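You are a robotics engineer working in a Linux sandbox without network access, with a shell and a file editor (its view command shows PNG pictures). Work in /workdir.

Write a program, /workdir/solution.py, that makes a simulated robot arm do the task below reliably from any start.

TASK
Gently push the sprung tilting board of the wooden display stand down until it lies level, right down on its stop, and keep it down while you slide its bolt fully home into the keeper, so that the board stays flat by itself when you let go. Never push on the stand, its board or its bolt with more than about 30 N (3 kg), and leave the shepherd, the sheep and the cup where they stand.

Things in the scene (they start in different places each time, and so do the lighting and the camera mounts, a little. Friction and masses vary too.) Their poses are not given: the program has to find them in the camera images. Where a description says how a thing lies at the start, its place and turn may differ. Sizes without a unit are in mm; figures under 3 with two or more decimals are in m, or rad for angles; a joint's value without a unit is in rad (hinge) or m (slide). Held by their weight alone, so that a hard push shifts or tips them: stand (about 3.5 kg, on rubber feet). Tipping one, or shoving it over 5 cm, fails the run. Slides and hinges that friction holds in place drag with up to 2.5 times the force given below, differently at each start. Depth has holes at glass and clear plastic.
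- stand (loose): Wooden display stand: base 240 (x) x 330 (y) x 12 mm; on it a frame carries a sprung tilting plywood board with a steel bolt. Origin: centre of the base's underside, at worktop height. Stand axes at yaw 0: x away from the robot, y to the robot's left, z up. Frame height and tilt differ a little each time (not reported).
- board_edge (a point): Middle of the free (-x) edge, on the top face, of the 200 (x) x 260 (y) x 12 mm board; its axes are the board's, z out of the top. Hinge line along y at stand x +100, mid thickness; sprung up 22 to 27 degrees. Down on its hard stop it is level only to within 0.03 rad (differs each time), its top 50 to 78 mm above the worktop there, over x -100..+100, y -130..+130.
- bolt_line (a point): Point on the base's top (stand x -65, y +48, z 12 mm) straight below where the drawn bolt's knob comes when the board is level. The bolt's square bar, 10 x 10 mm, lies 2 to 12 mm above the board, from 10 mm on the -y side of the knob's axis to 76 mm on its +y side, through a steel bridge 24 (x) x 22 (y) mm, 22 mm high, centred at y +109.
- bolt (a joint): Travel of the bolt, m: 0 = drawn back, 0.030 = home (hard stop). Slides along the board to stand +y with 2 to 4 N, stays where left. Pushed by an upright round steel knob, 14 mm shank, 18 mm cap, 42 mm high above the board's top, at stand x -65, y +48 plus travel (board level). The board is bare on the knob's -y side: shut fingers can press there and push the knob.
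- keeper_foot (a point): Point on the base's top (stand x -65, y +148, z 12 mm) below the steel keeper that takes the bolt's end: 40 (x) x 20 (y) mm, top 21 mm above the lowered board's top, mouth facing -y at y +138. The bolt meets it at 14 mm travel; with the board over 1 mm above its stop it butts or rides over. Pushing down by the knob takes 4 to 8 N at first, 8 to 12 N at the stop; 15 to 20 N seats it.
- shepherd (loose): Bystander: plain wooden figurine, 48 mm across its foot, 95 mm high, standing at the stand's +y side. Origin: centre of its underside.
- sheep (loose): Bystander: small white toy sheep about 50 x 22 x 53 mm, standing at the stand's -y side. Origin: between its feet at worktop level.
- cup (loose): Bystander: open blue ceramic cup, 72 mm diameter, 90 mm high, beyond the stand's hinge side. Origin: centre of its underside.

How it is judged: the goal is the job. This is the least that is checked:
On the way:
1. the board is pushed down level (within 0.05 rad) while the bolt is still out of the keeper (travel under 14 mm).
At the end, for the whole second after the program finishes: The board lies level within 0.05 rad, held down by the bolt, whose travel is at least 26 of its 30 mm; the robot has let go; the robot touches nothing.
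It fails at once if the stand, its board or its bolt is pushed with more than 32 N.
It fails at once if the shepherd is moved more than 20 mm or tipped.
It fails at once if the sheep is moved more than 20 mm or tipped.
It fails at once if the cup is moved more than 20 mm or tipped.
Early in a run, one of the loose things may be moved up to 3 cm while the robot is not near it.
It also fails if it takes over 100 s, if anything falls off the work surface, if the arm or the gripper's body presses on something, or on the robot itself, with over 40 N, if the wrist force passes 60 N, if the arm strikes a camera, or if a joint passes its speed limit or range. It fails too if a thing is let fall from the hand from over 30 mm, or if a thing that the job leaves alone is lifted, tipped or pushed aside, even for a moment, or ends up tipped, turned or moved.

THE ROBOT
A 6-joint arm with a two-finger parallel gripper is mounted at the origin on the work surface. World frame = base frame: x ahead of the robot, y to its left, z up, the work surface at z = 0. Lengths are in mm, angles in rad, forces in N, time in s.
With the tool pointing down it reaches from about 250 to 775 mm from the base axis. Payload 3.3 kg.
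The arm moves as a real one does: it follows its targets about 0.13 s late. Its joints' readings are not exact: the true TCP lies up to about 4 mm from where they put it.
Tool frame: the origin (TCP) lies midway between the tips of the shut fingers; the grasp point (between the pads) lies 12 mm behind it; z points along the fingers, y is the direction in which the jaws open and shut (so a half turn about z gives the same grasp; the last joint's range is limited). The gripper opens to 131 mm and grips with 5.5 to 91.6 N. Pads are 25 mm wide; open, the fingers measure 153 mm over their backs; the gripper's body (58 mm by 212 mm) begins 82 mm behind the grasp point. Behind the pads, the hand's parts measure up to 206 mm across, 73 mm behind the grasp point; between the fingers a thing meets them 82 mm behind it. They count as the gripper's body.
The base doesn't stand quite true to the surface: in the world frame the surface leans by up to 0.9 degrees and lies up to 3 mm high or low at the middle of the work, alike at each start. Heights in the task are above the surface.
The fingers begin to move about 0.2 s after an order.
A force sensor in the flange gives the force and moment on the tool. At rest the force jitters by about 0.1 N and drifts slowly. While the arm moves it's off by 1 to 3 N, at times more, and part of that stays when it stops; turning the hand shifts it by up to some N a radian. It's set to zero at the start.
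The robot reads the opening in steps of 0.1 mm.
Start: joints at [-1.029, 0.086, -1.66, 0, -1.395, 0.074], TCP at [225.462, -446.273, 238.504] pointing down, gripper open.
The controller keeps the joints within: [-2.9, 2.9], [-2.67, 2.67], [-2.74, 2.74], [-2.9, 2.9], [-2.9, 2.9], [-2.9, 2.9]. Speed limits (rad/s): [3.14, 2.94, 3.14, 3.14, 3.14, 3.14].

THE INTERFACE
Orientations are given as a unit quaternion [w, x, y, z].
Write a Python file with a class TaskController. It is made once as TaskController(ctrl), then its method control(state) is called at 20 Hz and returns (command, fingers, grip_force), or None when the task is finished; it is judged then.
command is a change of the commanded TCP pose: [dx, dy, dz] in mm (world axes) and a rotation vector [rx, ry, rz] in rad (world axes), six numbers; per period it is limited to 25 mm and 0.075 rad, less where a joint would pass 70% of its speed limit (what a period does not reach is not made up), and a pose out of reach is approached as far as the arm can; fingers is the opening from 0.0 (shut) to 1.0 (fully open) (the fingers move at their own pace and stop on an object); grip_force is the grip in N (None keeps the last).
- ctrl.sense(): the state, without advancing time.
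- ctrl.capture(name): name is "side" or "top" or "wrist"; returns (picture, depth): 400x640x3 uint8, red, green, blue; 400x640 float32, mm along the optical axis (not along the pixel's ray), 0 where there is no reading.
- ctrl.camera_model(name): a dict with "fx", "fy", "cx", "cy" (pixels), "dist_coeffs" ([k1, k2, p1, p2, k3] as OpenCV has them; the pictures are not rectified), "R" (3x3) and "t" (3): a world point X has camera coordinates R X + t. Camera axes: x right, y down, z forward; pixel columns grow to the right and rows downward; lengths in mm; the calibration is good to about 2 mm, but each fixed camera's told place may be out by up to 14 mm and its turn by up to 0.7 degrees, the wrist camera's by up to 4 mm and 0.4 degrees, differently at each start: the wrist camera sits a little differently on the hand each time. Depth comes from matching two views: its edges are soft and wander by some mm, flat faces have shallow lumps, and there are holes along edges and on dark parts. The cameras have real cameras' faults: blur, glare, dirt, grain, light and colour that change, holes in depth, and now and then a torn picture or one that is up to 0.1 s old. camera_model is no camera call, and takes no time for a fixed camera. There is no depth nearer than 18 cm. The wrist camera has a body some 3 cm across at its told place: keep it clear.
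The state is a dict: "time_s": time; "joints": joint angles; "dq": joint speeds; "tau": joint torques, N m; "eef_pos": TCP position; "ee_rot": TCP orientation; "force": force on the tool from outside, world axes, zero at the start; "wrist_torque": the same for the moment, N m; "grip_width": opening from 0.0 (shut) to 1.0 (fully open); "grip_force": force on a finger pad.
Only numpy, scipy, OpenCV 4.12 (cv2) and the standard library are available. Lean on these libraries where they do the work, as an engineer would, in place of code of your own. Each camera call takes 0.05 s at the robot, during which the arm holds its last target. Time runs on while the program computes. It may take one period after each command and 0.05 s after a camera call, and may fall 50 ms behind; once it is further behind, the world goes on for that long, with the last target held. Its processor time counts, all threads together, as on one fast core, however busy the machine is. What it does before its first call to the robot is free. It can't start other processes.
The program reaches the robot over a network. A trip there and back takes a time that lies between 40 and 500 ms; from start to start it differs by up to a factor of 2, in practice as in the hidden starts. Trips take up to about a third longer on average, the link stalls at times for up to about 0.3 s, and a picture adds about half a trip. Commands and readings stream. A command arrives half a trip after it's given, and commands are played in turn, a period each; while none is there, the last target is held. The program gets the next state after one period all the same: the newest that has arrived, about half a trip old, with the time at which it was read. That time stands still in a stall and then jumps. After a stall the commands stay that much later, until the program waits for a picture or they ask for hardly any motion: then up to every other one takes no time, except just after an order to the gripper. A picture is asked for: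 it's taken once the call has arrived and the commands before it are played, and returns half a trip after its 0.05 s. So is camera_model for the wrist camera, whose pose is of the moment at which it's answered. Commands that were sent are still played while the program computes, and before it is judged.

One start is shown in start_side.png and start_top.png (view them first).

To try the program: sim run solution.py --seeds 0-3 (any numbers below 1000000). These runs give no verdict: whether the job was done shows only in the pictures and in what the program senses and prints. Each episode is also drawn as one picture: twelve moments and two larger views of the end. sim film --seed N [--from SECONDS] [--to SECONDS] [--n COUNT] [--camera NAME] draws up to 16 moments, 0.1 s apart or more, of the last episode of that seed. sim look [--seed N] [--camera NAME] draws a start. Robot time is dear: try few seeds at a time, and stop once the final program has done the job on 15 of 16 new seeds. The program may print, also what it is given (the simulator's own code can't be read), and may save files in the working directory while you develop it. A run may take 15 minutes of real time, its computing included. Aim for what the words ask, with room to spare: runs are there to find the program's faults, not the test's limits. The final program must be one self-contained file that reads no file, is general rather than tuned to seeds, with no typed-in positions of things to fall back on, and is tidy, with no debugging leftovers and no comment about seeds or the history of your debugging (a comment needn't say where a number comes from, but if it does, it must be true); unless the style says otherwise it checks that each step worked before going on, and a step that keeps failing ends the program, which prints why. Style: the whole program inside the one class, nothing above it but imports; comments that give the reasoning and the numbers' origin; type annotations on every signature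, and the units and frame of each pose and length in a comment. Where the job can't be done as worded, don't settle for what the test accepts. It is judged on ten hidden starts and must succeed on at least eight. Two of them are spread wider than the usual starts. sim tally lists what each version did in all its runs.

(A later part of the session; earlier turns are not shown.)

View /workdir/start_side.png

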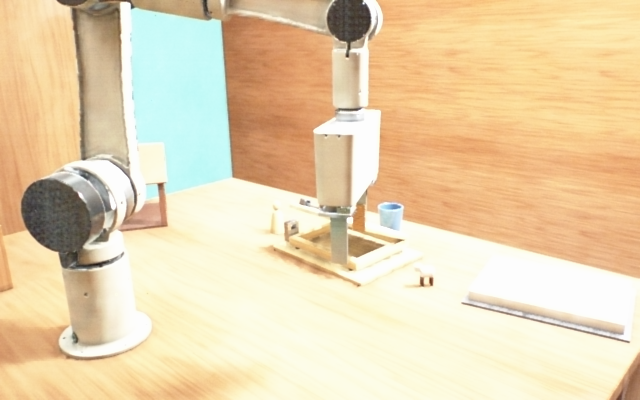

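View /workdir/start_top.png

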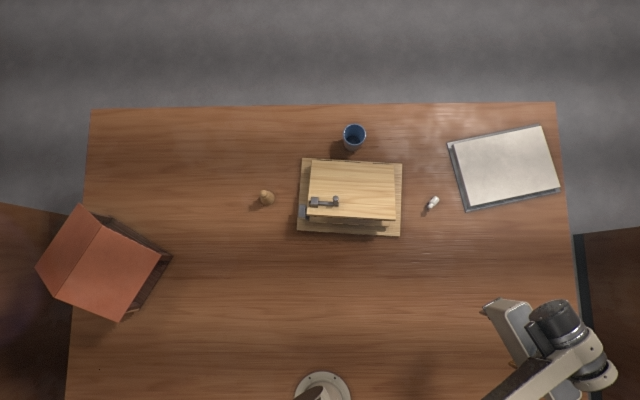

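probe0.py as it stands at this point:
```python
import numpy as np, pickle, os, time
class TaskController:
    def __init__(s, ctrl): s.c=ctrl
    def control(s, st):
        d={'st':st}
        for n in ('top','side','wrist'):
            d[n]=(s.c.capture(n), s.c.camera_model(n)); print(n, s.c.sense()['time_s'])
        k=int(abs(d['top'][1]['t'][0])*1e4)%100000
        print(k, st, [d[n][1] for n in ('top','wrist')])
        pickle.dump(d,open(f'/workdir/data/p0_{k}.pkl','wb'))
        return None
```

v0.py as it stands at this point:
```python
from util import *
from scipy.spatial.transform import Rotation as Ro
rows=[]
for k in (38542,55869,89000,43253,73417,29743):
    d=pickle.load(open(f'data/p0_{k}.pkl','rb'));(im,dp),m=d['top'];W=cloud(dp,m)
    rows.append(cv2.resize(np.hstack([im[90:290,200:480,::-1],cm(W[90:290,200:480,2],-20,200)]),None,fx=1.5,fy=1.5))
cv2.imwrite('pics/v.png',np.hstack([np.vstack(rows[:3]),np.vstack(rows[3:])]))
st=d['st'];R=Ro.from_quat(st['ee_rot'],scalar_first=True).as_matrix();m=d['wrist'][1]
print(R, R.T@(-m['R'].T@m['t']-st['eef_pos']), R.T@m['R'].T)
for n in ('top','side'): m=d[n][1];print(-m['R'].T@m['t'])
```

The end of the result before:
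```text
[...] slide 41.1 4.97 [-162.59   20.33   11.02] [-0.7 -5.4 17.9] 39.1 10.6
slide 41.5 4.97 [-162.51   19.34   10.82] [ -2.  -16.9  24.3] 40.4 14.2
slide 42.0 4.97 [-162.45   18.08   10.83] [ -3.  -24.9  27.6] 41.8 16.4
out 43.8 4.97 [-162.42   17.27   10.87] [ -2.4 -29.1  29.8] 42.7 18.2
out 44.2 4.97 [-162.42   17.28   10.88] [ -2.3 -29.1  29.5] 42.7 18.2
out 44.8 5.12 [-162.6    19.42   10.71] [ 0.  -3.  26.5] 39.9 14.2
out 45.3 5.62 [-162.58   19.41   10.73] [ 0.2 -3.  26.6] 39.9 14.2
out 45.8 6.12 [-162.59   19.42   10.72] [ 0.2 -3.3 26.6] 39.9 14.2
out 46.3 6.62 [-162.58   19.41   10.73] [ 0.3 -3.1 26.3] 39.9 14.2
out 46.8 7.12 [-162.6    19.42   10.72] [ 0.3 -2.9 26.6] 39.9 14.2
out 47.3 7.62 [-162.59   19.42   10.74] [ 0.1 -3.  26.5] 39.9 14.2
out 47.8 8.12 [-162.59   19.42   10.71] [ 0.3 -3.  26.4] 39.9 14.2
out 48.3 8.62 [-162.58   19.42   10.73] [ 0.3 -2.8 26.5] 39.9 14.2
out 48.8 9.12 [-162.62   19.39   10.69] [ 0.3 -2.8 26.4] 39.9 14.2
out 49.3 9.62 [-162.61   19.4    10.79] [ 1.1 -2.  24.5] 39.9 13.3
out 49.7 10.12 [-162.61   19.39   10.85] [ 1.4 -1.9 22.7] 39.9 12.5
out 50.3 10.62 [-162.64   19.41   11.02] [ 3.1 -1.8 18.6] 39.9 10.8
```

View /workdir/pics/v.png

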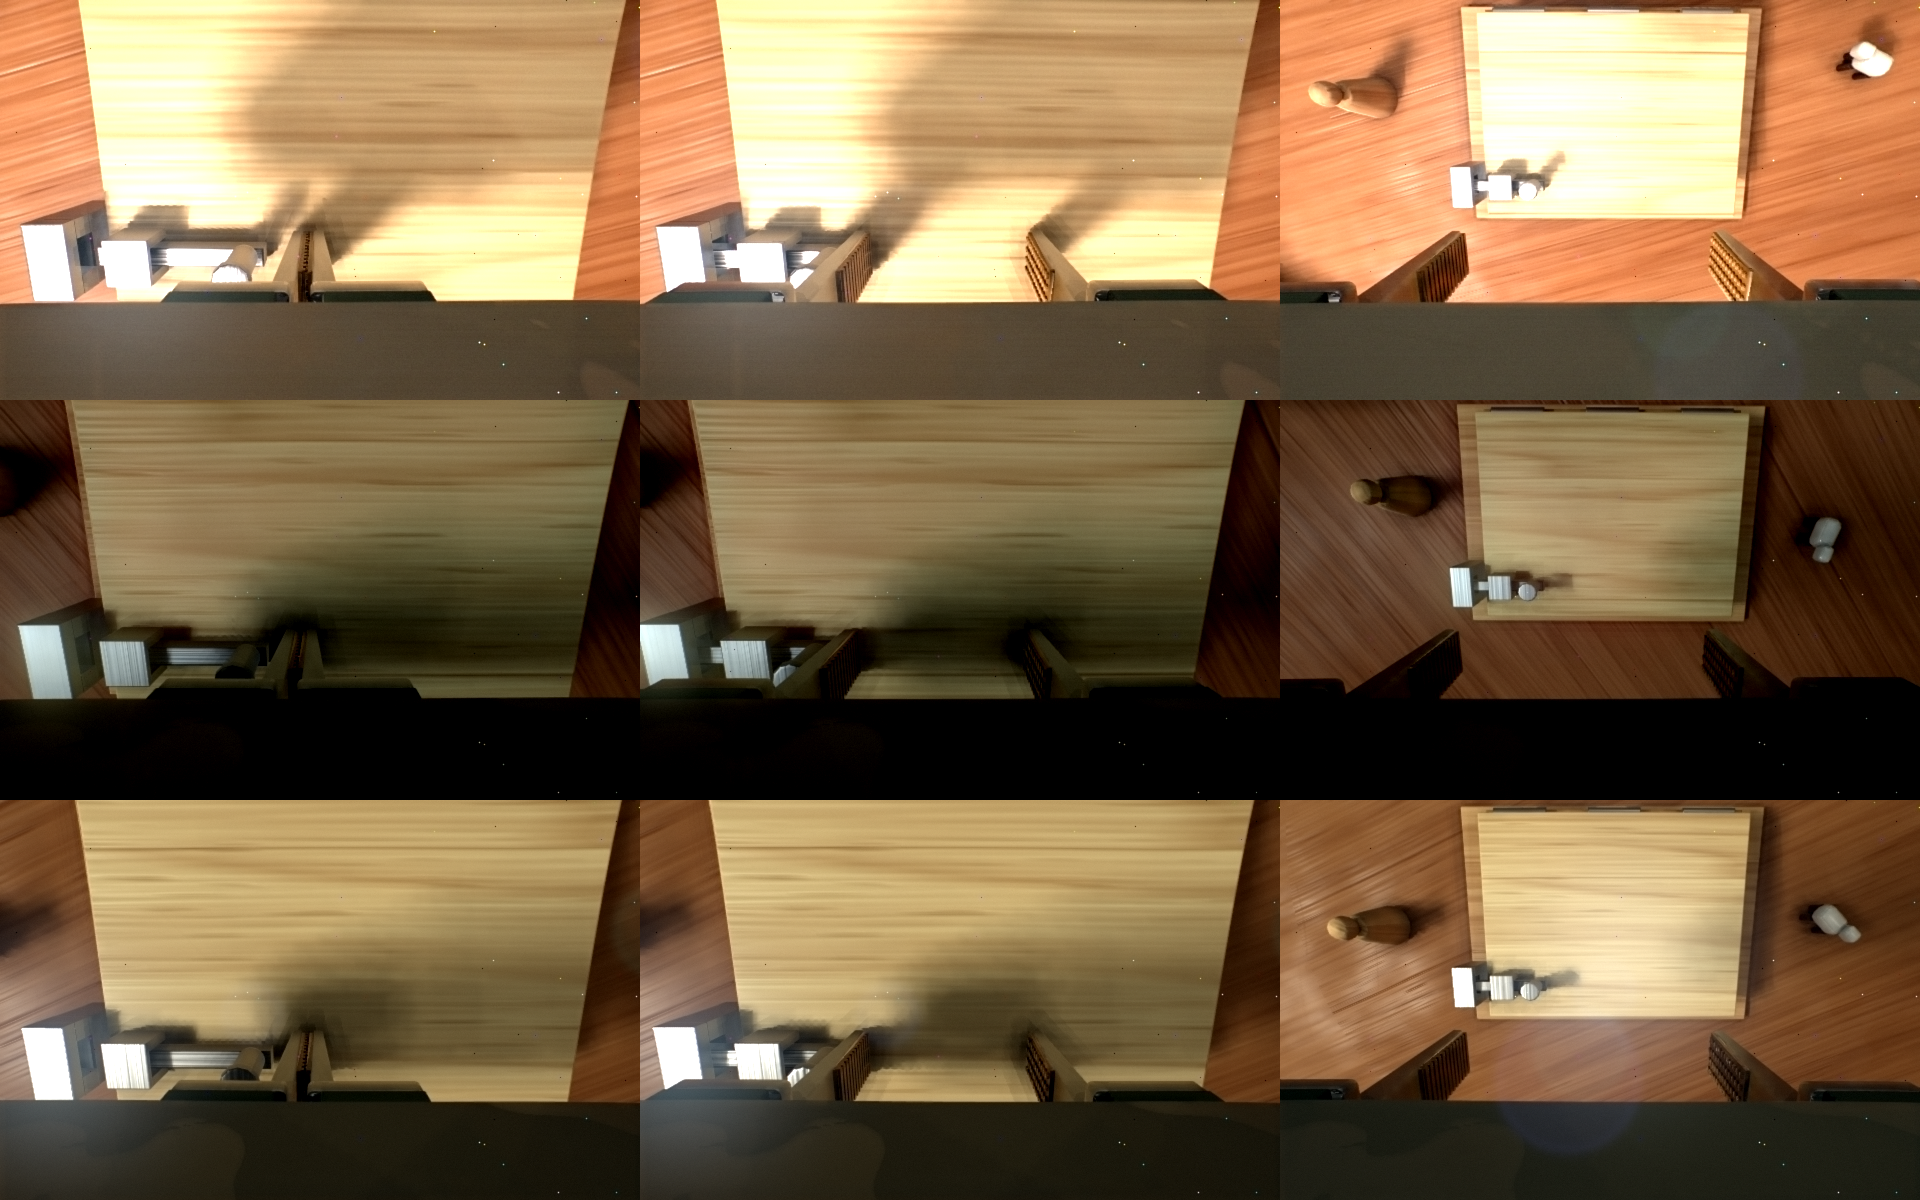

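```bash
cd /workdir; cat > solution.py <<'E'
from collections import deque
from typing import Any, Generator, Iterator, NamedTuple, Optional

import cv2
import numpy as np
from scipy import ndimage
from scipy.spatial.transform import Rotation


class TaskController:
    """Presses the stand's board onto its stop and slides its bolt home.

    The fingers press beside the knob, their jaws in line with the bolt. Then the arm
    stands still and the gripper opens, so that the back of one finger drives the knob.
    Dragging with the arm is avoided: in contact its joints stick for several mm when
    they reverse, which turns a sideways move into a hard downward push.

    Units: mm, rad, N, s. Frames:
      world: the robot's base frame.
      stand: origin in the middle of the hinge line, x from the free edge to the hinge,
             y along the bolt towards the keeper, z normal to the worktop.
      board: the stand frame turned about its y axis by the board's tilt.

    Each step is a generator that yields one motion command per control period.
    """

    class Board(NamedTuple):
        """One sighting of the board."""

        hinge: np.ndarray  # origin of the stand frame, world, mm
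        axes: np.ndarray  # stand axes as columns, world
        tilt: float  # rad above level
        travel: Optional[float]  # of the bolt, mm; None if the knob gave no depth

    class StepFailed(Exception):
        """A step's check did not pass; the text says why."""

    # From the task's description.
    PERIOD = 0.05  # s
    FINGER_STROKE = 65.5  # mm per finger, half of the full opening
    BOARD_SIZE = np.array([200.0, 260.0])  # mm, board x and y
    BOARD_TOP = 6.0  # mm, board z: the hinge lies at mid thickness
    KNOB_X = -165.0  # mm, board frame
    KNOB_Y = 48.0  # mm, board frame, bolt drawn
    BOLT_STROKE = 30.0  # mm
    KEEPER_TRAVEL = 14.0  # mm of travel at which the bolt meets the keeper
    LEVEL = 0.05  # rad

    # Lengths along stand y, mm.
    KNOB_TO_PAD = 20.0  # knob's axis to the pushing finger's pad; measured in trials
    STAND_OFF = 38.0  # knob's axis to TCP: leaves 11 mm for camera error after SPREAD
    SPREAD = 7.0  # opening per finger in which friction bends the wrist to a steady state

    # rad about stand x. The trailing finger is set a little lower, so that it carries
    # the load and its friction opposes the push on the knob instead of adding to it.
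    ROLL = 0.005

    # Heights of the TCP over a truly level board, stand z, mm. The stop lies within
    # 5 mm (0.03 rad at 165 mm) and the camera may be 4 mm out. Under load the arm stays
    # up to 6 mm above its target, as measured in trials.
    ABOVE_STOP = 8.0
    BELOW_STOP = -17.0

    FORCE_LIMIT = 27.0  # N in all: give way here, short of the 30 N allowed
    LAST_START = 62.0  # s: an attempt begun later would not end within 100 s

    def __init__(self, ctrl: Any) -> None:
        self.ctrl = ctrl
        self.rng = np.random.default_rng(0)
        self.state = ctrl.sense()
        # Commanded TCP pose, world: position in mm, and orientation.
        self.position = np.array(self.state["eef_pos"], dtype=float)
        self.rotation = Rotation.from_quat(self.state["ee_rot"], scalar_first=True)
        self.spread = self.FINGER_STROKE  # commanded opening per finger, mm
        self.readings = deque([self.state], maxlen=10)
        self.tare = np.zeros(3)  # force reading with the hand free, world, N
        self.fresh = True  # False while the link is stalled
        self.script = self._run()

    def control(self, state: dict) -> Optional[tuple[np.ndarray, float, float]]:
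        self.fresh = state["time_s"] > self.state["time_s"]
        self.state = state
        if self.fresh:
            self.readings.append(state)
        command = next(self.script, None)
        if command is None:
            return None
        # 40 N is well above friction and drag, so the fingers follow their orders.
        return command, self.spread / self.FINGER_STROKE, 40.0

    # ------------------------------------------------------------------ the job

    def _run(self) -> Iterator[np.ndarray]:
        """Find the stand, then latch it and look again until it is seen latched."""
        try:
            board = yield from self._sight("top", None)
            board = yield from self._survey(board)
            while not self._is_latched(board):
                seen = f"tilt {board.tilt:.3f} rad, bolt at {board.travel:.1f} mm"
                if self.state["time_s"] > self.LAST_START:
                    raise self.StepFailed(f"no time for another attempt ({seen})")
                if board.tilt > 2 * self.LEVEL and board.travel > self.KEEPER_TRAVEL - 2:
                    raise self.StepFailed(f"the bolt would land on the keeper ({seen})")
                yield from self._approach(board)
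                try:
                    spring = yield from self._press(board)
                    yield from self._slide(board, spring)
                except self.StepFailed as failure:
                    print(f"Attempt broken off: {failure}")
                yield from self._let_go(board)
                board = yield from self._look(board, 170.0)
            print(f"Latched: tilt {board.tilt:.3f} rad, bolt at {board.travel:.1f} mm")
        except self.StepFailed as failure:
            print(f"Giving up: {failure}")

    def _is_latched(self, board: Board) -> bool:
        """Level and home, allowing 0.01 rad and 2 mm for the error of the sighting."""
        return abs(board.tilt) < self.LEVEL + 0.01 and board.travel > self.BOLT_STROKE - 2

    def _survey(self, board: Board) -> Generator[np.ndarray, None, Board]:
        """Look until two wrist views agree: the stand may be moved early in the run."""
        board = yield from self._look(board, 225.0)  # high enough for a 5 cm surprise
        for _ in range(4):
            before = board
            board = yield from self._look(board, 150.0)
            # 5 mm is more than two views of a stand at rest differ by.
            shift = self._over_board(board, 0.0) - self._over_board(before, 0.0)
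            if np.linalg.norm(shift) < 5.0:
                return board
        raise self.StepFailed("successive views of the stand do not agree")

    def _look(self, board: Board, height: float) -> Generator[np.ndarray, None, Board]:
        """Sight the board with the TCP `height` mm (stand z) over the board's centre."""
        self.spread = self.FINGER_STROKE  # open fingers leave the view free
        # At stand x -150 mm the whole board lies in the rows that the hand doesn't hide.
        place = np.array([-150.0, 10.0, height + 100.0 * np.sin(board.tilt)])
        yield from self._move(board.hinge + board.axes @ place, self._hand(board), 220.0)
        yield from self._wait(0.4)  # the arm lags 0.13 s and a picture may be 0.1 s old
        return (yield from self._sight("wrist", board))

    def _approach(self, board: Board) -> Iterator[np.ndarray]:
        """Shut the fingers, hover 18 mm over the board, and zero the force there."""
        self.spread = 0.0
        hover = self._over_board(board, -self.KNOB_X * board.tilt + 18.0)  # world, mm
        yield from self._move(hover, self._hand(board), 80.0)
        for _ in range(10):
            yield from self._wait(0.3)
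            arrived = np.linalg.norm(self.state["eef_pos"] - hover) < 3.0
            if arrived and self.state["grip_width"] < 0.02:
                yield from self._wait(0.5)
                self.tare = np.median([r["force"] for r in self.readings], axis=0)
                return
        raise self.StepFailed("the shut fingers did not arrive over the board")

    def _press(self, board: Board) -> Generator[np.ndarray, None, float]:
        """Follow the board's arc onto its stop; returns the spring's force, N."""
        height = -self.KNOB_X * board.tilt + 18.0  # mm along the arc
        while height > self.ABOVE_STOP:
            if self._force(board)[2] > 17.0:  # the spring alone takes 12 N at most
                raise self.StepFailed("the board is blocked above its stop")
            height -= np.clip(3.0 * (height - self.ABOVE_STOP), 3.0, 20.0) * self.PERIOD
            # Spreading shifts the wrist; let that happen while the board still yields.
            self.spread = np.interp(height, [self.ABOVE_STOP, 50.0], [self.SPREAD, 0.0])
            yield self._step(self._over_board(board, height))
        yield from self._wait(1.0)
        spring = self._force(board, 10)[2]

        # On the stop the force grows by about 10 N/mm (measured) and is felt some 0.5 s
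        # late, so stopping from 1 mm/s at 4 N over the spring ends about 7 N over it.
        seated = 0
        while seated < 15:
            force = self._force(board)
            if force[2] > spring + 4.0:
                seated += 1
            elif self.fresh:
                seated = 0
                height -= 1.0 * self.PERIOD
            if height < self.BELOW_STOP:
                raise self.StepFailed("the board's stop was not felt")
            if np.linalg.norm(force) > self.FORCE_LIMIT:
                raise self.StepFailed("too much force while seating the board")
            yield self._step(self._over_board(board, height))
        return spring

    def _slide(self, board: Board, spring: float) -> Iterator[np.ndarray]:
        """Open the gripper until the bolt is felt on its stop, keeping the board down."""
        # Places of the pushing finger's pad, stand y, mm.
        touch = self.KNOB_Y + board.travel - self.KNOB_TO_PAD
        home = touch + self.BOLT_STROKE - board.travel
        doubt = 7.0  # mm by which `home` may be out, until the knob has been felt
        touched = False
        pad_offset = self._pad_load(10) - self._force(board, 10)[2]
        history = deque(maxlen=40)  # 2 s of (sideways push, pad load), N
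        for _ in range(round(35.0 / self.PERIOD)):
            if not self.fresh:  # never push on blind
                yield np.zeros(6)
                continue
            force, pads = self._force(board), self._pad_load()
            finger = (self.state["eef_pos"] - board.hinge) @ board.axes[:, 1]
            finger += self.state["grip_width"] * self.FINGER_STROKE

            # Pad load beyond the downward force comes from the knob: 2 N or more.
            on_knob = self._pad_load(5) - self._force(board, 5)[2] - pad_offset > 1.1
            if on_knob and not touched and abs(finger - touch) < doubt:
                touched, home, doubt = True, home + finger - touch, 3.0

            # Friction drifts slowly, whereas the hard stop shows as a step.
            history.append((-force[1], pads))
            rise = np.max(history[-1] - np.median(history, axis=0))
            near_home = finger > home - doubt
            if near_home and rise > 2.5:
                return
            if np.linalg.norm(force) > self.FORCE_LIMIT:
                raise self.StepFailed("too much force while sliding the bolt")
            if finger > home + doubt:
                raise self.StepFailed("the bolt's stop was not felt")

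            # The last stretch is slow, so that the link's delay adds only a few N.
            speed = np.clip(home - doubt - finger, 0.6, 2.5)  # mm/s
            self.spread = min(self.spread + speed * self.PERIOD, self.FINGER_STROKE)

            # Keep the press above the spring's force, and the whole force moderate.
            lift = np.clip(0.5 * (np.linalg.norm(force) - 20.0), 0.0, 1.5)  # mm/s
            if force[2] < spring + 2.0:
                lift = -0.4
            yield self._step(self.position + board.axes[:, 2] * lift * self.PERIOD)
        raise self.StepFailed("the fingers did not open")

    def _let_go(self, board: Board) -> Iterator[np.ndarray]:
        """Back off the knob and rise slowly, so that an unlatched board follows gently."""
        for _ in range(12):
            self.spread = max(self.spread - 0.5, 0.0)
            yield self._step(self.position + board.axes[:, 2] * 0.8)
        # The sprung board stands up to 85 mm higher here (165 mm at 27 degrees).
        yield from self._move(self.position + board.axes[:, 2] * 100.0, self.rotation, 60.0)

    # ------------------------------------------------------------ motion and touch

    def _over_board(self, board: Board, height: float) -> np.ndarray:
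        """The pressing point (world, mm) when it is `height` mm up its arc from level."""
        point = [self.KNOB_X, self.KNOB_Y + board.travel - self.STAND_OFF, self.BOARD_TOP]
        swing = Rotation.from_euler("y", height / -self.KNOB_X)
        return board.hinge + board.axes @ swing.apply(point)

    def _hand(self, board: Board) -> Rotation:
        """Tool orientation, world: down, jaws along the bolt, camera on the hinge's side."""
        return Rotation.from_matrix(board.axes) * Rotation.from_euler("x", np.pi + self.ROLL)

    def _step(self, position: np.ndarray, rotation: Optional[Rotation] = None) -> np.ndarray:
        """The command that takes the target to the given pose (world, mm)."""
        rotation = self.rotation if rotation is None else rotation
        command = np.r_[position - self.position, (rotation * self.rotation.inv()).as_rotvec()]
        self.position, self.rotation = position, rotation
        return command

    def _move(self, goal: np.ndarray, rotation: Rotation, speed: float) -> Iterator[np.ndarray]:
        """Ease along a line to a pose (world, mm) at a mean of `speed` mm/s or 0.6 rad/s."""
        start, start_rotation = self.position, self.rotation
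        turn = (rotation * start_rotation.inv()).as_rotvec()
        duration = max(np.linalg.norm(goal - start) / speed, np.linalg.norm(turn) / 0.6, 0.7)
        phases = np.linspace(0.0, np.pi, round(duration / self.PERIOD) + 1)[1:]
        for share in (1.0 - np.cos(phases)) / 2.0:
            yield self._step(start + share * (goal - start),
                             Rotation.from_rotvec(share * turn) * start_rotation)

    def _wait(self, seconds: float) -> Iterator[np.ndarray]:
        for _ in range(round(seconds / self.PERIOD)):
            yield np.zeros(6)

    def _force(self, board: Board, count: int = 3) -> np.ndarray:
        """Force on the tool (stand axes, N): the median of the last `count` readings."""
        forces = [r["force"] for r in self.readings][-count:]
        return (np.median(forces, axis=0) - self.tare) @ board.axes

    def _pad_load(self, count: int = 3) -> float:
        """Load on both fingers together (N): the median of the last `count` readings."""
        return 2.0 * float(np.median([r["grip_force"] for r in self.readings][-count:]))

    # ---------------------------------------------------------------------- vision

    def _sight(self, camera: str, before: Optional[Board]) -> Generator[np.ndarray, None, Board]:
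        """Find the board in depth, which changing light leaves alone; retry bad pictures."""
        for _ in range(5):
            # mm off a plane: flat faces are lumpier from the distant top camera.
            tolerance = 6.0 if camera == "top" else 3.0
            board = self._find_board(self._cloud(camera), tolerance, before)
            if board is not None and (camera == "top" or board.travel is not None):
                return board
            yield from self._wait(0.2)
        raise self.StepFailed(f"the {camera} camera does not show the board and its bolt")

    def _cloud(self, camera: str) -> np.ndarray:
        """A point (world, mm) for each pixel, NaN where there is no usable depth."""
        _, depth = self.ctrl.capture(camera)
        model = self.ctrl.camera_model(camera)
        matrix = np.array([[model["fx"], 0, model["cx"]], [0, model["fy"], model["cy"]], [0, 0, 1]])
        pixels = np.dstack(np.indices(depth.shape, dtype=np.float32)[::-1])
        rays = cv2.undistortPoints(pixels.reshape(-1, 1, 2), matrix, np.array(model["dist_coeffs"]))
        points = np.dstack([rays.reshape(pixels.shape) * depth[..., None], depth])
        points[depth < 205.0] = np.nan  # holes, and the fingers in the wrist view
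        return (points - model["t"]) @ model["R"]

    def _find_board(self, cloud: np.ndarray, tolerance: float,
                    before: Optional[Board]) -> Optional[Board]:
        """Pick the raised flat patch of the board's size out of a cloud (world, mm)."""
        in_reach = np.hypot(cloud[..., 0], cloud[..., 1]) < 1000.0
        low = cloud[in_reach & (np.abs(cloud[..., 2]) < 35.0)]
        if len(low) < 1000:
            return None
        worktop, up = self._fit_plane(low, tolerance)
        # The board's top lies 50 to 170 mm over the worktop, the stand's base only 12.
        height = (cloud - worktop) @ up
        blobs, _ = ndimage.label(in_reach & (height > 35.0) & (height < 200.0))
        # The board covers about 5000 pixels in the top view and more in the wrist view.
        for label in np.flatnonzero(np.bincount(blobs.ravel())[1:] > 2000) + 1:
            blob = blobs == label
            origin, normal = self._fit_plane(cloud[blob], tolerance)
            # The board's slope gives the hinge's direction; a level board keeps the old.
            along = np.cross(up, normal)
            if not 0.3 < np.linalg.norm(along) < 0.53:  # sines of 22..27 degrees, +-5
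                if before is None:
                    continue
                along = before.axes[:, 1] - up * (before.axes[:, 1] @ up)
            along /= np.linalg.norm(along)
            face_axes = np.column_stack([np.cross(along, normal), along, normal])
            local = (cloud - origin) @ face_axes  # board axes, mm from the fitted origin
            patches, _ = ndimage.label(blob & (np.abs(local[..., 2]) < tolerance))
            face = local[patches == np.bincount(patches.ravel())[1:].argmax() + 1]
            edges = np.array([self._edges(face, axis) for axis in (0, 1)])
            if np.abs(np.ptp(edges, axis=1) - self.BOARD_SIZE).max() > 3.5 * tolerance:
                continue
            hinge = np.r_[edges.mean(axis=1), -self.BOARD_TOP] + [self.BOARD_SIZE[0] / 2, 0, 0]
            axes = np.column_stack([np.cross(along, up), along, up])
            return self.Board(origin + face_axes @ hinge, axes,
                              float(np.arcsin(normal @ axes[:, 0])),
                              self._bolt_travel(local - hinge))
        return None

    def _fit_plane(self, points: np.ndarray, tolerance: float) -> tuple[np.ndarray, np.ndarray]:
        """Point (world, mm) and upward normal of the main plane: RANSAC, then refitted."""
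        points = points[self.rng.integers(len(points), size=4000)]
        a, b, c = points[:300].reshape(3, 100, 3)
        normals = np.cross(b - a, c - a)
        distances = np.abs(points @ normals.T - np.sum(normals * a, axis=1))
        votes = distances < tolerance * np.linalg.norm(normals, axis=1)
        inliers = points[votes[:, votes.sum(axis=0).argmax()]]
        for _ in range(3):
            origin = inliers.mean(axis=0)
            normal = np.linalg.eigh(np.cov(inliers.T))[1][:, 0]
            inliers = points[np.abs((points - origin) @ normal) < tolerance]
        return origin, normal * np.copysign(1.0, normal[2])

    @staticmethod
    def _edges(face: np.ndarray, axis: int) -> tuple[float, float]:
        """Both ends (mm) of a face along a board axis: medians over strips 8 mm wide."""
        names, strips = np.unique(face[:, 1 - axis] // 8.0, return_inverse=True)
        lows, highs, _, _ = ndimage.extrema(face[:, axis], strips, np.arange(len(names)))
        return float(np.median(lows)), float(np.median(highs))

    def _bolt_travel(self, points: np.ndarray) -> Optional[float]:
        """Travel (mm) read from the knob's cap among `points` (board frame, mm)."""
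        x, y, z = np.moveaxis(points - [self.KNOB_X, self.KNOB_Y, self.BOARD_TOP], -1, 0)
        # Only the cap stands 42 mm high; the bridge, next in height, reaches 22 mm.
        cap = y[(np.abs(x) < 16.0) & (y > -16.0) & (y < 46.0) & (np.abs(z - 42.0) < 6.0)]
        if len(cap) < 40:
            return None
        return float(np.percentile(cap, [5, 95]).mean())  # the rim is less upset by holes
E
cat > off.py <<'E'
import pickle,glob,time,numpy as np
from solution import TaskController as T
np.set_printoptions(suppress=True,precision=1)
class C:
    def sense(s): return dict(eef_pos=np.zeros(3),ee_rot=[1,0,0,0])
    def capture(s,n): return s.v[0]
    def camera_model(s,n): return s.v[1]
c=C();t=T(c);e=t._edges;E=[]
def ed(f,a): r=e(f,a);E.append(round(r[1]-r[0],1));return r
t._edges=ed
for f in sorted(glob.glob('data/p[012]*')):
    d=pickle.load(open(f,'rb'));b=None
    for k in('top','w1','w2','w6'):
        if k in d:
            c.v=d[k];E.clear();t0=time.process_time();n=t._find_board(t._cloud(k),6 if k=='top' else 3,b);b=n or b
            print(f,k,E,n and (n.hinge,round(n.tilt,3),round(np.degrees(np.arctan2(n.axes[1,0],n.axes[0,0])),1),n.travel),round(time.process_time()-t0,2))
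E
python3 off.py
cat > mkdbg.sh <<'E'
sed 's/^class TaskController:/class Base:/' solution.py > dbg.py
cat >> dbg.py <<'F'

import pickle
class TaskController(Base):
    def __init__(s,c):
        super().__init__(c); s.log=[]; s.ph=''; s.b=None; s.k=int(abs(c.camera_model('top')['t'][0])*1e4)%100000
    def _press(s,b):
        s.b=b; s.ph='press'; print('id',s.k,'t',s.state['time_s'],'hinge',b.hinge.round(),'yaw',np.degrees(np.arctan2(b.axes[1,0],b.axes[0,0])).round(),'trav',round(b.travel,1))
        r=yield from super()._press(b); print('spring',round(r,1),'seat',s._force(b).round(1),s.state['time_s']); s.ph='slide'; return r
    def _let_go(s,b):
        s.ph='out'; yield from super()._let_go(b); s.ph=''
    def _find_board(s,*a):
        r=super()._find_board(*a)
        if r is None or (r.travel is None and a[1]<5): print('miss',a[1],r is None); np.save(f'/workdir/data/miss_{s.k}.npy',a[0])
        return r
    def control(s,st):
        r=super().control(st)
        if s.ph:
            b=s.b; s.log.append((s.ph,np.r_[st['time_s'],((s.position-b.hinge)@b.axes)[2],(st['eef_pos']-b.hinge)@b.axes,(st['force']-s.tare)@b.axes,st['grip_width']*65.5,2*st['grip_force']]))
        if r is None:
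            pickle.dump(s.log,open(f'/workdir/data/log_{s.k}.pkl','wb'))
            for ph in('press','slide','out'):
                A=np.array([a for p,a in s.log if p==ph])
                if len(A): print(ph,'maxF',np.linalg.norm(A[:,5:8],axis=1).max().round(1),'Fy',A[:,6].min().round(1),A[:,6].max().round(1),'Fz',A[:,7].min().round(1),A[:,7].max().round(1),'pads',A[:,9].max().round(1),'end finger',(A[-1,3]+A[-1,8]).round(1),'z',A[-1,4].round(1))
        return r
F
E
sh mkdbg.sh
```

```text
data/p0_29743.pkl top [190.1, 241.8] (array([784.5, -54.1,  40.8]), 0.431, np.float64(-13.4), None) 0.15
data/p0_38542.pkl top [189.5, 251.5] (array([725.3, -50.3,  62. ]), 0.449, np.float64(-17.5), None) 0.19
data/p0_43253.pkl top [192.4, 247.5] (array([659.2, -60.9,  50.7]), 0.426, np.float64(16.1), None) 0.18
data/p0_55869.pkl top [191.5, 248.0] (array([627. , 319.3,  43.5]), 0.419, np.float64(54.5), None) 0.19
data/p0_73417.pkl top [190.6, 244.5] (array([ 723.6, -130.3,   49. ]), 0.404, np.float64(-30.0), None) 0.18
data/p0_89000.pkl top [192.7, 245.8] (array([751.4, -19. ,  63.5]), 0.432, np.float64(-23.4), None) 0.18
data/p1_38542.pkl top [190.2, 252.2] (array([725.4, -50.1,  61.9]), 0.449, np.float64(-17.5), None) 0.24
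data/p1_38542.pkl w1 [197.6, 253.8] (array([716.7, -51.2,  65.6]), 0.444, np.float64(-16.3), 5.26538758330605) 0.22
data/p1_38542.pkl w2 [198.3, 256.7] (array([716.9, -52.2,  66.3]), 0.444, np.float64(-16.3), 5.43511178995153) 0.22
data/p1_38542.pkl w6 [126.1, 258.1] None 0.19
data/p1_55869.pkl top [191.1, 247.6] (array([626.9, 319.2,  44.1]), 0.415, np.float64(54.6), None) 0.2
data/p1_55869.pkl w1 [22.2, 31.7, 197.2, 254.0] (array([632.5, 298.5,  54.8]), 0.416, np.float64(54.6), 3.478062806802191) 0.24
data/p1_55869.pkl w2 [198.5, 255.4] (array([632.8, 298. ,  55. ]), 0.417, np.float64(54.5), 2.0935545869515657) 0.21
data/p1_55869.pkl w6 [122.6, 258.2, 6.9, 12.9] None 0.24
data/p2_38542.pkl top [188.8, 251.0] (array([725.1, -50.6,  62.4]), 0.447, np.float64(-17.6), None) 0.18
data/p2_38542.pkl w1 [197.6, 255.1] (array([716.5, -51.3,  65.8]), 0.443, np.float64(-16.3), 5.870496460276122) 0.19
data/p2_38542.pkl w6 [198.4, 255.7] (array([717.8, -50.3,  66.3]), 0.034, np.float64(-16.3), 30.224485651146914) 0.22
data/p2_55869.pkl top [191.4, 247.3] (array([627.4, 319. ,  43.8]), 0.416, np.float64(54.5), None) 0.18
data/p2_55869.pkl w1 [1.8, 5.6, 197.4, 254.2] (array([632.7, 298.4,  54.8]), 0.416, np.float64(54.5), 3.5660769251444875) 0.24
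data/p2_55869.pkl w6 [198.2, 255.7] (array([631. , 299.7,  55.5]), 0.006, np.float64(54.5), 29.791083352026913) 0.21
data/p2_89000.pkl top [192.4, 245.6] (array([751.6, -18.8,  63.6]), 0.432, np.float64(-23.2), None) 0.19
data/p2_89000.pkl w1 [199.0, 256.1] (array([735.6, -23.9,  57.7]), 0.434, np.float64(-23.9), -0.29737034008885077) 0.22
data/p2_89000.pkl w6 [200.3, 257.1] (array([735.8, -24.2,  58.6]), 0.023, np.float64(-23.9), 30.090939018914618) 0.21
```

```bash
cd /workdir; python3 - <<'E'
s=open('solution.py').read()
s=s.replace('''            if np.abs(np.ptp(edges, axis=1) - self.BOARD_SIZE).max() > 3.5 * tolerance:
''','''            # Soft depth edges make the board look up to three tolerances too small.
            if np.abs(np.ptp(edges, axis=1) - self.BOARD_SIZE).max() > 5.0 * tolerance:
''')
s=s.replace('''            axes = np.column_stack([np.cross(along, up), along, up])
            return self.Board(origin + face_axes @ hinge, axes,
                              float(np.arcsin(normal @ axes[:, 0])),
                              self._bolt_travel(local - hinge))
''','''            travel = self._bolt_travel(local - hinge)
            if travel is None and before is not None:  # only the first, far view may miss it
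                continue
            axes = np.column_stack([np.cross(along, up), along, up])
            tilt = float(np.arcsin(normal @ axes[:, 0]))
            return self.Board(origin + face_axes @ hinge, axes, tilt, travel)
''')
s=s.replace('''            if board is not None and (camera == "top" or board.travel is not None):''','''            if board is not None:''')
open('solution.py','w').write(s)
E
sh mkdbg.sh; sim run dbg.py --seeds 0-3
```

```text
seed 0: ran (50.36 s, 0.25 s of it while the program computed)
  peaks (forces smoothed over 0.04 s; joint_speed as a share of its limit): {'wrist_N': 25.2, 'joint_speed': 0.23}
  printed:
    id 38542 t 8.7083 hinge [716. -52.  65.] yaw -16.0 trav 5.4
    spring 8.2 seat [-3.4  4.4 14.8] 26.4167
    Latched: tilt 0.034 rad, bolt at 30.6 mm
    press maxF 16.0 Fy -6.0 6.5 Fz -0.5 15.0 pads 14.7 end finger 24.6 z 9.0
    slide maxF 25.5 Fy 4.4 15.7 Fz 13.1 20.4 pads 25.8 end finger 58.8 z 9.6
    out maxF 16.9 Fy -0.7 7.7 Fz -1.5 15.0 pads 23.2 end finger 48.9 z 82.8
seed 1: ran (51.25 s, 0.26 s of it while the program computed)
  peaks (forces smoothed over 0.04 s; joint_speed as a share of its limit): {'wrist_N': 23.95, 'joint_speed': 0.26}
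  printed:
    id 55869 t 9.4667 hinge [632. 299.  54.] yaw 54.0 trav 2.6
    spring 6.5 seat [-0.7  5.3 13.5] 26.6917
    Latched: tilt 0.006 rad, bolt at 29.2 mm
    press maxF 14.5 Fy -0.8 5.4 Fz -0.5 13.6 pads 13.5 end finger 20.1 z 4.3
    slide maxF 24.3 Fy 4.9 15.5 Fz 11.7 18.7 pads 21.5 end finger 54.5 z 4.7
    out maxF 16.4 Fy -0.9 7.8 Fz -1.4 14.4 pads 25.5 end finger 46.7 z 74.8
seed 2: ran (52.18 s, 0.28 s of it while the program computed)
  peaks (forces smoothed over 0.04 s; joint_speed as a share of its limit): {'wrist_N': 24.42, 'joint_speed': 0.23}
  printed:
    id 89000 t 9.6167 hinge [735. -24.  58.] yaw -24.0 trav 0.6
    spring 7.7 seat [-2.8  0.4 15.4] 25.0583
    Latched: tilt 0.023 rad, bolt at 30.5 mm
    press maxF 16.1 Fy -4.6 2.6 Fz -0.3 15.8 pads 14.8 end finger 18.1 z 11.0
    slide maxF 24.8 Fy 0.2 15.9 Fz 10.7 19.3 pads 21.9 end finger 59.4 z 11.4
    out maxF 16.7 Fy -0.7 9.4 Fz -1.2 14.0 pads 21.9 end finger 50.3 z 74.9
seed 3: ran (65.99 s, 0.33 s of it while the program computed)
  peaks (forces smoothed over 0.04 s; joint_speed as a share of its limit): {'wrist_N': 38.97, 'joint_speed': 0.22}
  printed:
    id 43253 t 9.15 hinge [656. -52.  53.] yaw 16.0 trav 1.2
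    spring 8.1 seat [-3.3  4.1 16.9] 29.4917
    Attempt broken off: too much force while sliding the bolt
    id 43253 t 37.725 hinge [658. -52.  54.] yaw 16.0 trav 1.4
    spring 7.7 seat [-4.7  1.  16.7] 58.8667
    Attempt broken off: too much force while sliding the bolt
    Giving up: no time for another attempt (tilt 0.417 rad, bolt at 1.7 mm)
    press maxF 17.7 Fy -1.0 6.2 Fz -0.6 16.9 pads 16.8 end finger 17.5 z 4.5
    slide maxF 27.7 Fy 0.7 15.3 Fz 16.2 22.8 pads 22.6 end finger 19.3 z 4.3
    out maxF 39.3 Fy -3.4 25.2 Fz 2.2 29.9 pads 29.5 end finger 13.8 z 65.9
seed 0 drawn, picture: /workdir/pics/film_15_0.png
seed 1 drawn, picture: /workdir/pics/film_15_1.png
seed 2 drawn, picture: /workdir/pics/film_15_2.png
seed 3 drawn, picture: /workdir/pics/film_15_3.png
4 run
```

```bash
cd /workdir; cat > plot.py <<'E'
import sys,pickle,numpy as np,cv2
ims=[]
for k in sys.argv[1:]:
    L=pickle.load(open(f'data/log_{k}.pkl','rb'));A=np.array([a for p,a in L]);A=A[A[:,0]<A[0,0]+48]
    im=np.full((400,960,3),255,np.uint8);X=((A[:,0]-A[0,0])*20).astype(int);Y=lambda v:(260-np.array(v)*7).astype(int)
    for g in range(-20,40,10): cv2.line(im,(0,int(Y(g))),(960,int(Y(g))),(200,200,200));cv2.putText(im,str(g),(0,int(Y(g))),0,.4,(0,0,0))
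    for i in range(1,len(A)):
        if L[i][0]!=L[i-1][0]: cv2.line(im,(X[i],0),(X[i],400),(150,150,150))
    for v,c in ((A[:,5],(0,0,255)),(A[:,6],(0,160,0)),(A[:,7],(255,0,0)),(A[:,9],(255,0,255)),(A[:,8]/2,(0,0,0)),(A[:,1],(0,180,255)),(A[:,3]-A[0,3],(180,180,0))):
        cv2.polylines(im,[np.c_[X,Y(v)].astype(np.int32)],False,c,1,cv2.LINE_AA)
    cv2.putText(im,k+' Fx red Fy green Fz blue pads magenta spread/2 black zcmd orange dy cyan',(30,395),0,.45,(0,0,0));ims.append(im)
if len(ims)%2: ims.append(ims[0]*0)
cv2.imwrite('pics/v.png',np.vstack([np.hstack(ims[i:i+2]) for i in range(0,len(ims),2)]))
E
python3 plot.py 38542 55869 89000 43253
```

View /workdir/pics/v.png

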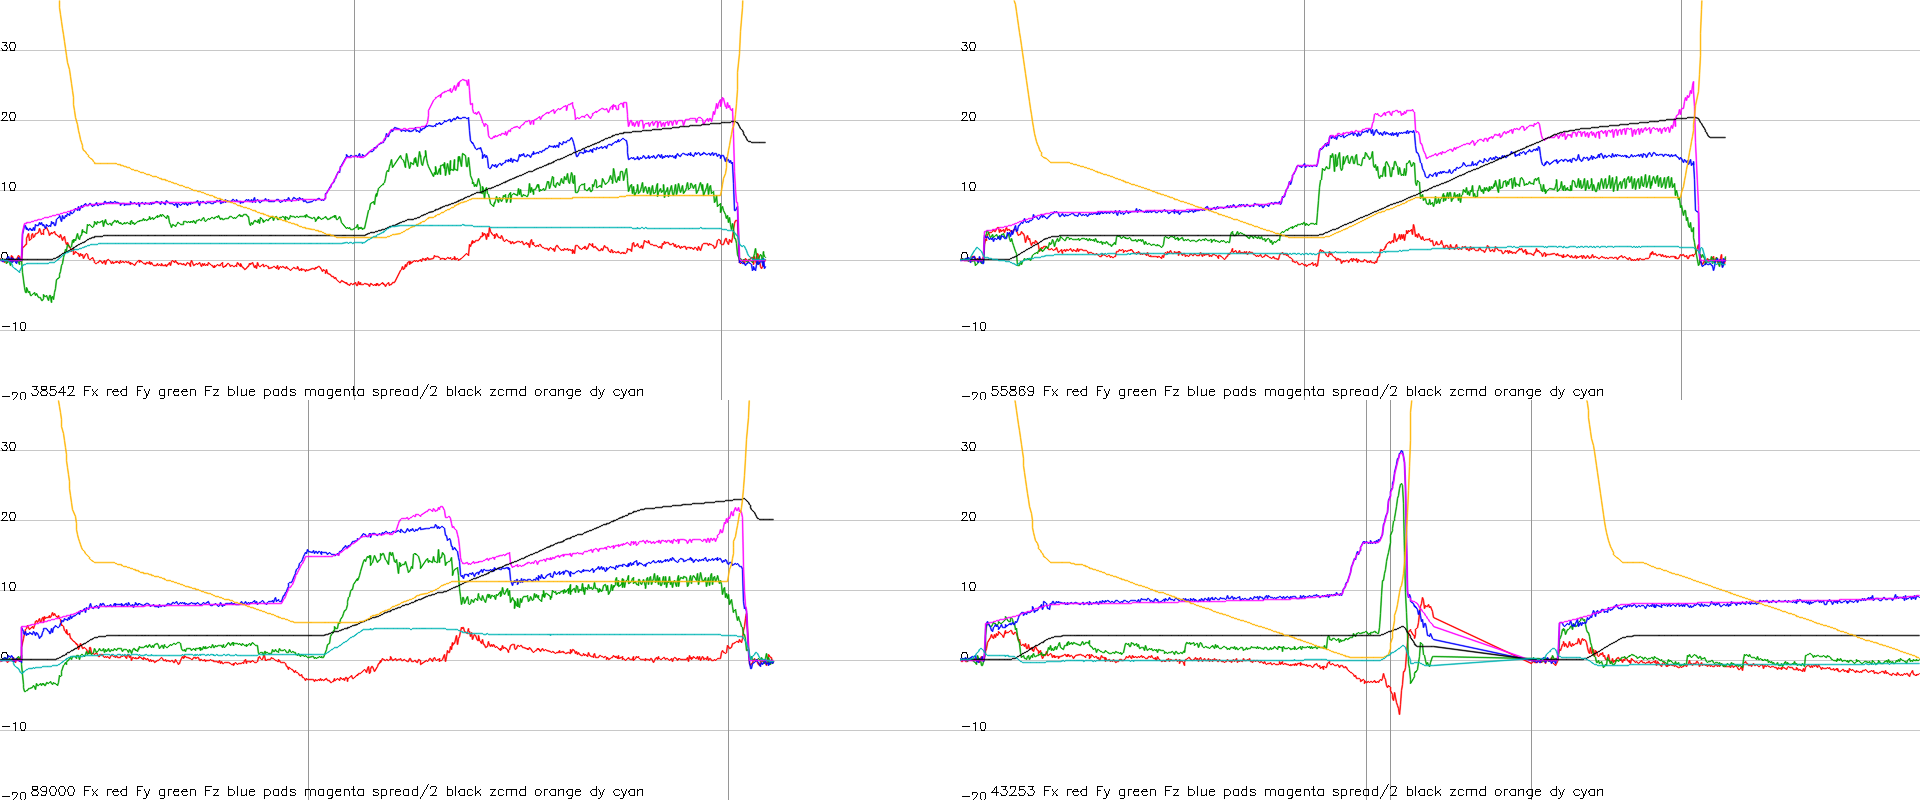

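```bash
cd /workdir; python3 - <<'E'
s=open('solution.py').read()
def rep(a,b):
    global s
    assert s.count(a)==1,a
    s=s.replace(a,b)
rep('''                    yield from self._slide(board, spring)
''','''                    yield from self._ease(board, spring)
                    yield from self._slide(board, spring)
''')
i=s.index("        spring = self._force(board, 10)[2]\n"); j=s.index("    def _slide(")
s=s[:i]+'''
        # On the stop the force grows by about 10 N/mm (measured) and is felt some 0.5 s
        # late, so stopping from 0.9 mm/s at 3 N over the spring ends about 7 N over it.
        presses = deque([self._force(board, 10)[2]], maxlen=80)  # 4 s of descent, N
        seated = 0
        while seated < 15:
            force = self._force(board)
            if force[2] > np.median(presses) + 3.0:
                seated += 1
            elif self.fresh:
                seated = 0
                presses.append(force[2])
                height -= 0.9 * self.PERIOD
            if height < self.BELOW_STOP:
                raise self.StepFailed("the board's stop was not felt")
            if np.linalg.norm(force) > self.FORCE_LIMIT:
                raise self.StepFailed("too much force while seating the board")
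            yield self._step(self._over_board(board, height))
        return float(np.median(presses))

    def _ease(self, board: Board, spring: float) -> Iterator[np.ndarray]:
        """Raise the target within the joints' stiction, which leaves the board seated.

        After the descent the joints are on the point of slipping further down, and a
        sideways load would wedge the fingers in. In trials the arm only began to rise
        once its target had gone up by about 5 mm.
        """
        for _ in range(40):  # 4 mm at 2 mm/s
            if self._force(board)[2] < spring + 2.5:
                break
            yield self._step(self.position + board.axes[:, 2] * 2.0 * self.PERIOD)
        yield from self._wait(0.6)

'''+s[j:]
i=s.index("            # The last stretch is slow"); j=s.index('        raise self.StepFailed("the fingers did not open")')
s=s[:i]+'''            # The fingers answer nearly 1 s late, so they go slowly where force can build:
            # until they slip on the wood, near the bolt's stop, and under a high load.
            speed = np.clip(min(0.7 * (self.spread - self.SPREAD), home - doubt - finger), 0.6, 2.5)
            speed = min(speed, np.interp(np.linalg.norm(force), [19.0, 25.0], [2.5, 0.2]))  # mm/s
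            self.spread = min(self.spread + speed * self.PERIOD, self.FINGER_STROKE)

            # Hold the press 1.5 to 5 N over the spring's force: seated, with little friction.
            lift = np.interp(force[2] - spring, [0.0, 1.5, 5.0, 9.0], [-0.8, 0.0, 0.0, 1.5])  # mm/s
            yield self._step(self.position + board.axes[:, 2] * lift * self.PERIOD)
'''+s[j:]
rep("round(35.0 / self.PERIOD)","round(40.0 / self.PERIOD)")
open('solution.py','w').write(s)
E
sh mkdbg.sh; sim run dbg.py --seeds 3-8 | tee out.txt; python3 plot.py $(grep -oP 'id \K\d+' out.txt | uniq)
```

View /workdir/pics/v.png

```text
seed 3: ran (59.67 s, 0.27 s of it while the program computed)
  peaks (forces smoothed over 0.04 s; joint_speed as a share of its limit): {'wrist_N': 21.91, 'joint_speed': 0.22}
  printed:
    id 43253 t 9.15 hinge [656. -52.  53.] yaw 16.0 trav 1.2
    spring 8.9 seat [-2.4  3.7 15.7] 30.7833
    Latched: tilt 0.007 rad, bolt at 29.4 mm
    press maxF 16.5 Fy -0.8 6.2 Fz -0.3 15.8 pads 15.4 end finger 17.9 z 5.3
    slide maxF 22.0 Fy 2.8 15.7 Fz 10.6 16.3 pads 18.0 end finger 55.8 z 5.8
    out maxF 16.9 Fy -0.5 12.4 Fz -1.0 12.0 pads 14.9 end finger 48.4 z 73.9
seed 4: ran (56.74 s, 0.24 s of it while the program computed)
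  peaks (forces smoothed over 0.04 s; joint_speed as a share of its limit): {'wrist_N': 22.28, 'joint_speed': 0.22}
  printed:
    id 73417 t 8.8083 hinge [ 735. -132.   58.] yaw -29.0 trav 1.9
    spring 8.2 seat [-1.7  3.4 13.2] 25.4333
    Latched: tilt 0.002 rad, bolt at 31.4 mm
    press maxF 13.8 Fy -5.1 5.3 Fz -0.5 13.3 pads 13.1 end finger 20.0 z 8.4
    slide maxF 22.1 Fy 3.1 15.2 Fz 10.8 16.7 pads 19.6 end finger 58.0 z 8.9
    out maxF 13.9 Fy -0.8 7.3 Fz -1.5 11.6 pads 21.4 end finger 49.3 z 86.1
seed 5: ran (54.35 s, 0.26 s of it while the program computed)
  peaks (forces smoothed over 0.04 s; joint_speed as a share of its limit): {'wrist_N': 22.87, 'joint_speed': 0.22}
  printed:
    id 29743 t 9.2583 hinge [787. -57.  49.] yaw -13.0 trav 0.5
    spring 8.1 seat [-2.2  2.  13.7] 26.4583
    Latched: tilt 0.003 rad, bolt at 30.1 mm
    press maxF 14.0 Fy -4.0 2.6 Fz -0.9 13.7 pads 14.1 end finger 18.1 z 8.9
    slide maxF 22.7 Fy 0.7 14.8 Fz 10.5 16.8 pads 19.5 end finger 57.9 z 9.3
    out maxF 14.2 Fy -0.7 8.7 Fz -1.8 11.4 pads 16.9 end finger 48.0 z 81.6
seed 6: ran (60.37 s, 0.25 s of it while the program computed)
  peaks (forces smoothed over 0.04 s; joint_speed as a share of its limit): {'wrist_N': 19.92, 'joint_speed': 0.26}
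  printed:
    id 51556 t 8.575 hinge [602. -39.  70.] yaw 5.0 trav 2.2
    spring 7.7 seat [-3.1  3.  14.9] 29.05
    Latched: tilt 0.017 rad, bolt at 28.9 mm
    press maxF 15.7 Fy -0.5 4.8 Fz -0.7 15.1 pads 15.0 end finger 19.1 z 4.1
    slide maxF 20.1 Fy 2.7 14.4 Fz 9.9 15.3 pads 19.9 end finger 58.9 z 4.6
    out maxF 15.7 Fy -1.0 9.9 Fz -1.0 12.2 pads 24.5 end finger 51.8 z 74.6
seed 7: ran (54.99 s, 0.23 s of it while the program computed)
  peaks (forces smoothed over 0.04 s; joint_speed as a share of its limit): {'wrist_N': 18.72, 'joint_speed': 0.24}
  printed:
    id 64675 t 9.2417 hinge [684. -67.  57.] yaw -46.0 trav 5.2
    spring 8.5 seat [-2.1  1.1 13.9] 26.8833
    Latched: tilt 0.031 rad, bolt at 29.7 mm
    press maxF 14.4 Fy -3.6 3.7 Fz -0.4 14.1 pads 13.6 end finger 24.5 z 8.6
    slide maxF 18.9 Fy 0.9 11.5 Fz 11.7 15.9 pads 20.1 end finger 57.5 z 8.8
    out maxF 16.2 Fy -1.4 8.3 Fz -1.3 13.9 pads 21.3 end finger 49.2 z 80.4
seed 8: ran (60.13 s, 0.23 s of it while the program computed)
  peaks (forces smoothed over 0.04 s; joint_speed as a share of its limit): {'wrist_N': 16.2, 'joint_speed': 0.27}
  printed:
    id 83497 t 9.0583 hinge [631.  53.  66.] yaw -13.0 trav 2.8
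    spring 7.6 seat [-2.4 -2.1 14.3] 29.0417
    Latched: tilt 0.004 rad, bolt at 29.6 mm
    press maxF 14.9 Fy -2.8 0.6 Fz -0.4 14.6 pads 14.2 end finger 19.2 z 3.3
    slide maxF 15.9 Fy -2.4 9.4 Fz 10.5 14.6 pads 20.3 end finger 57.6 z 3.5
    out maxF 12.4 Fy -1.3 4.6 Fz -1.2 11.7 pads 22.6 end finger 50.7 z 67.6
seed 3 drawn, picture: /workdir/pics/film_21_3.png
seed 4 drawn, picture: /workdir/pics/film_21_4.png
seed 5 drawn, picture: /workdir/pics/film_21_5.png
seed 6 drawn, picture: /workdir/pics/film_21_6.png
seed 7 drawn, picture: /workdir/pics/film_21_7.png
seed 8 drawn, picture: /workdir/pics/film_21_8.png
6 run
```

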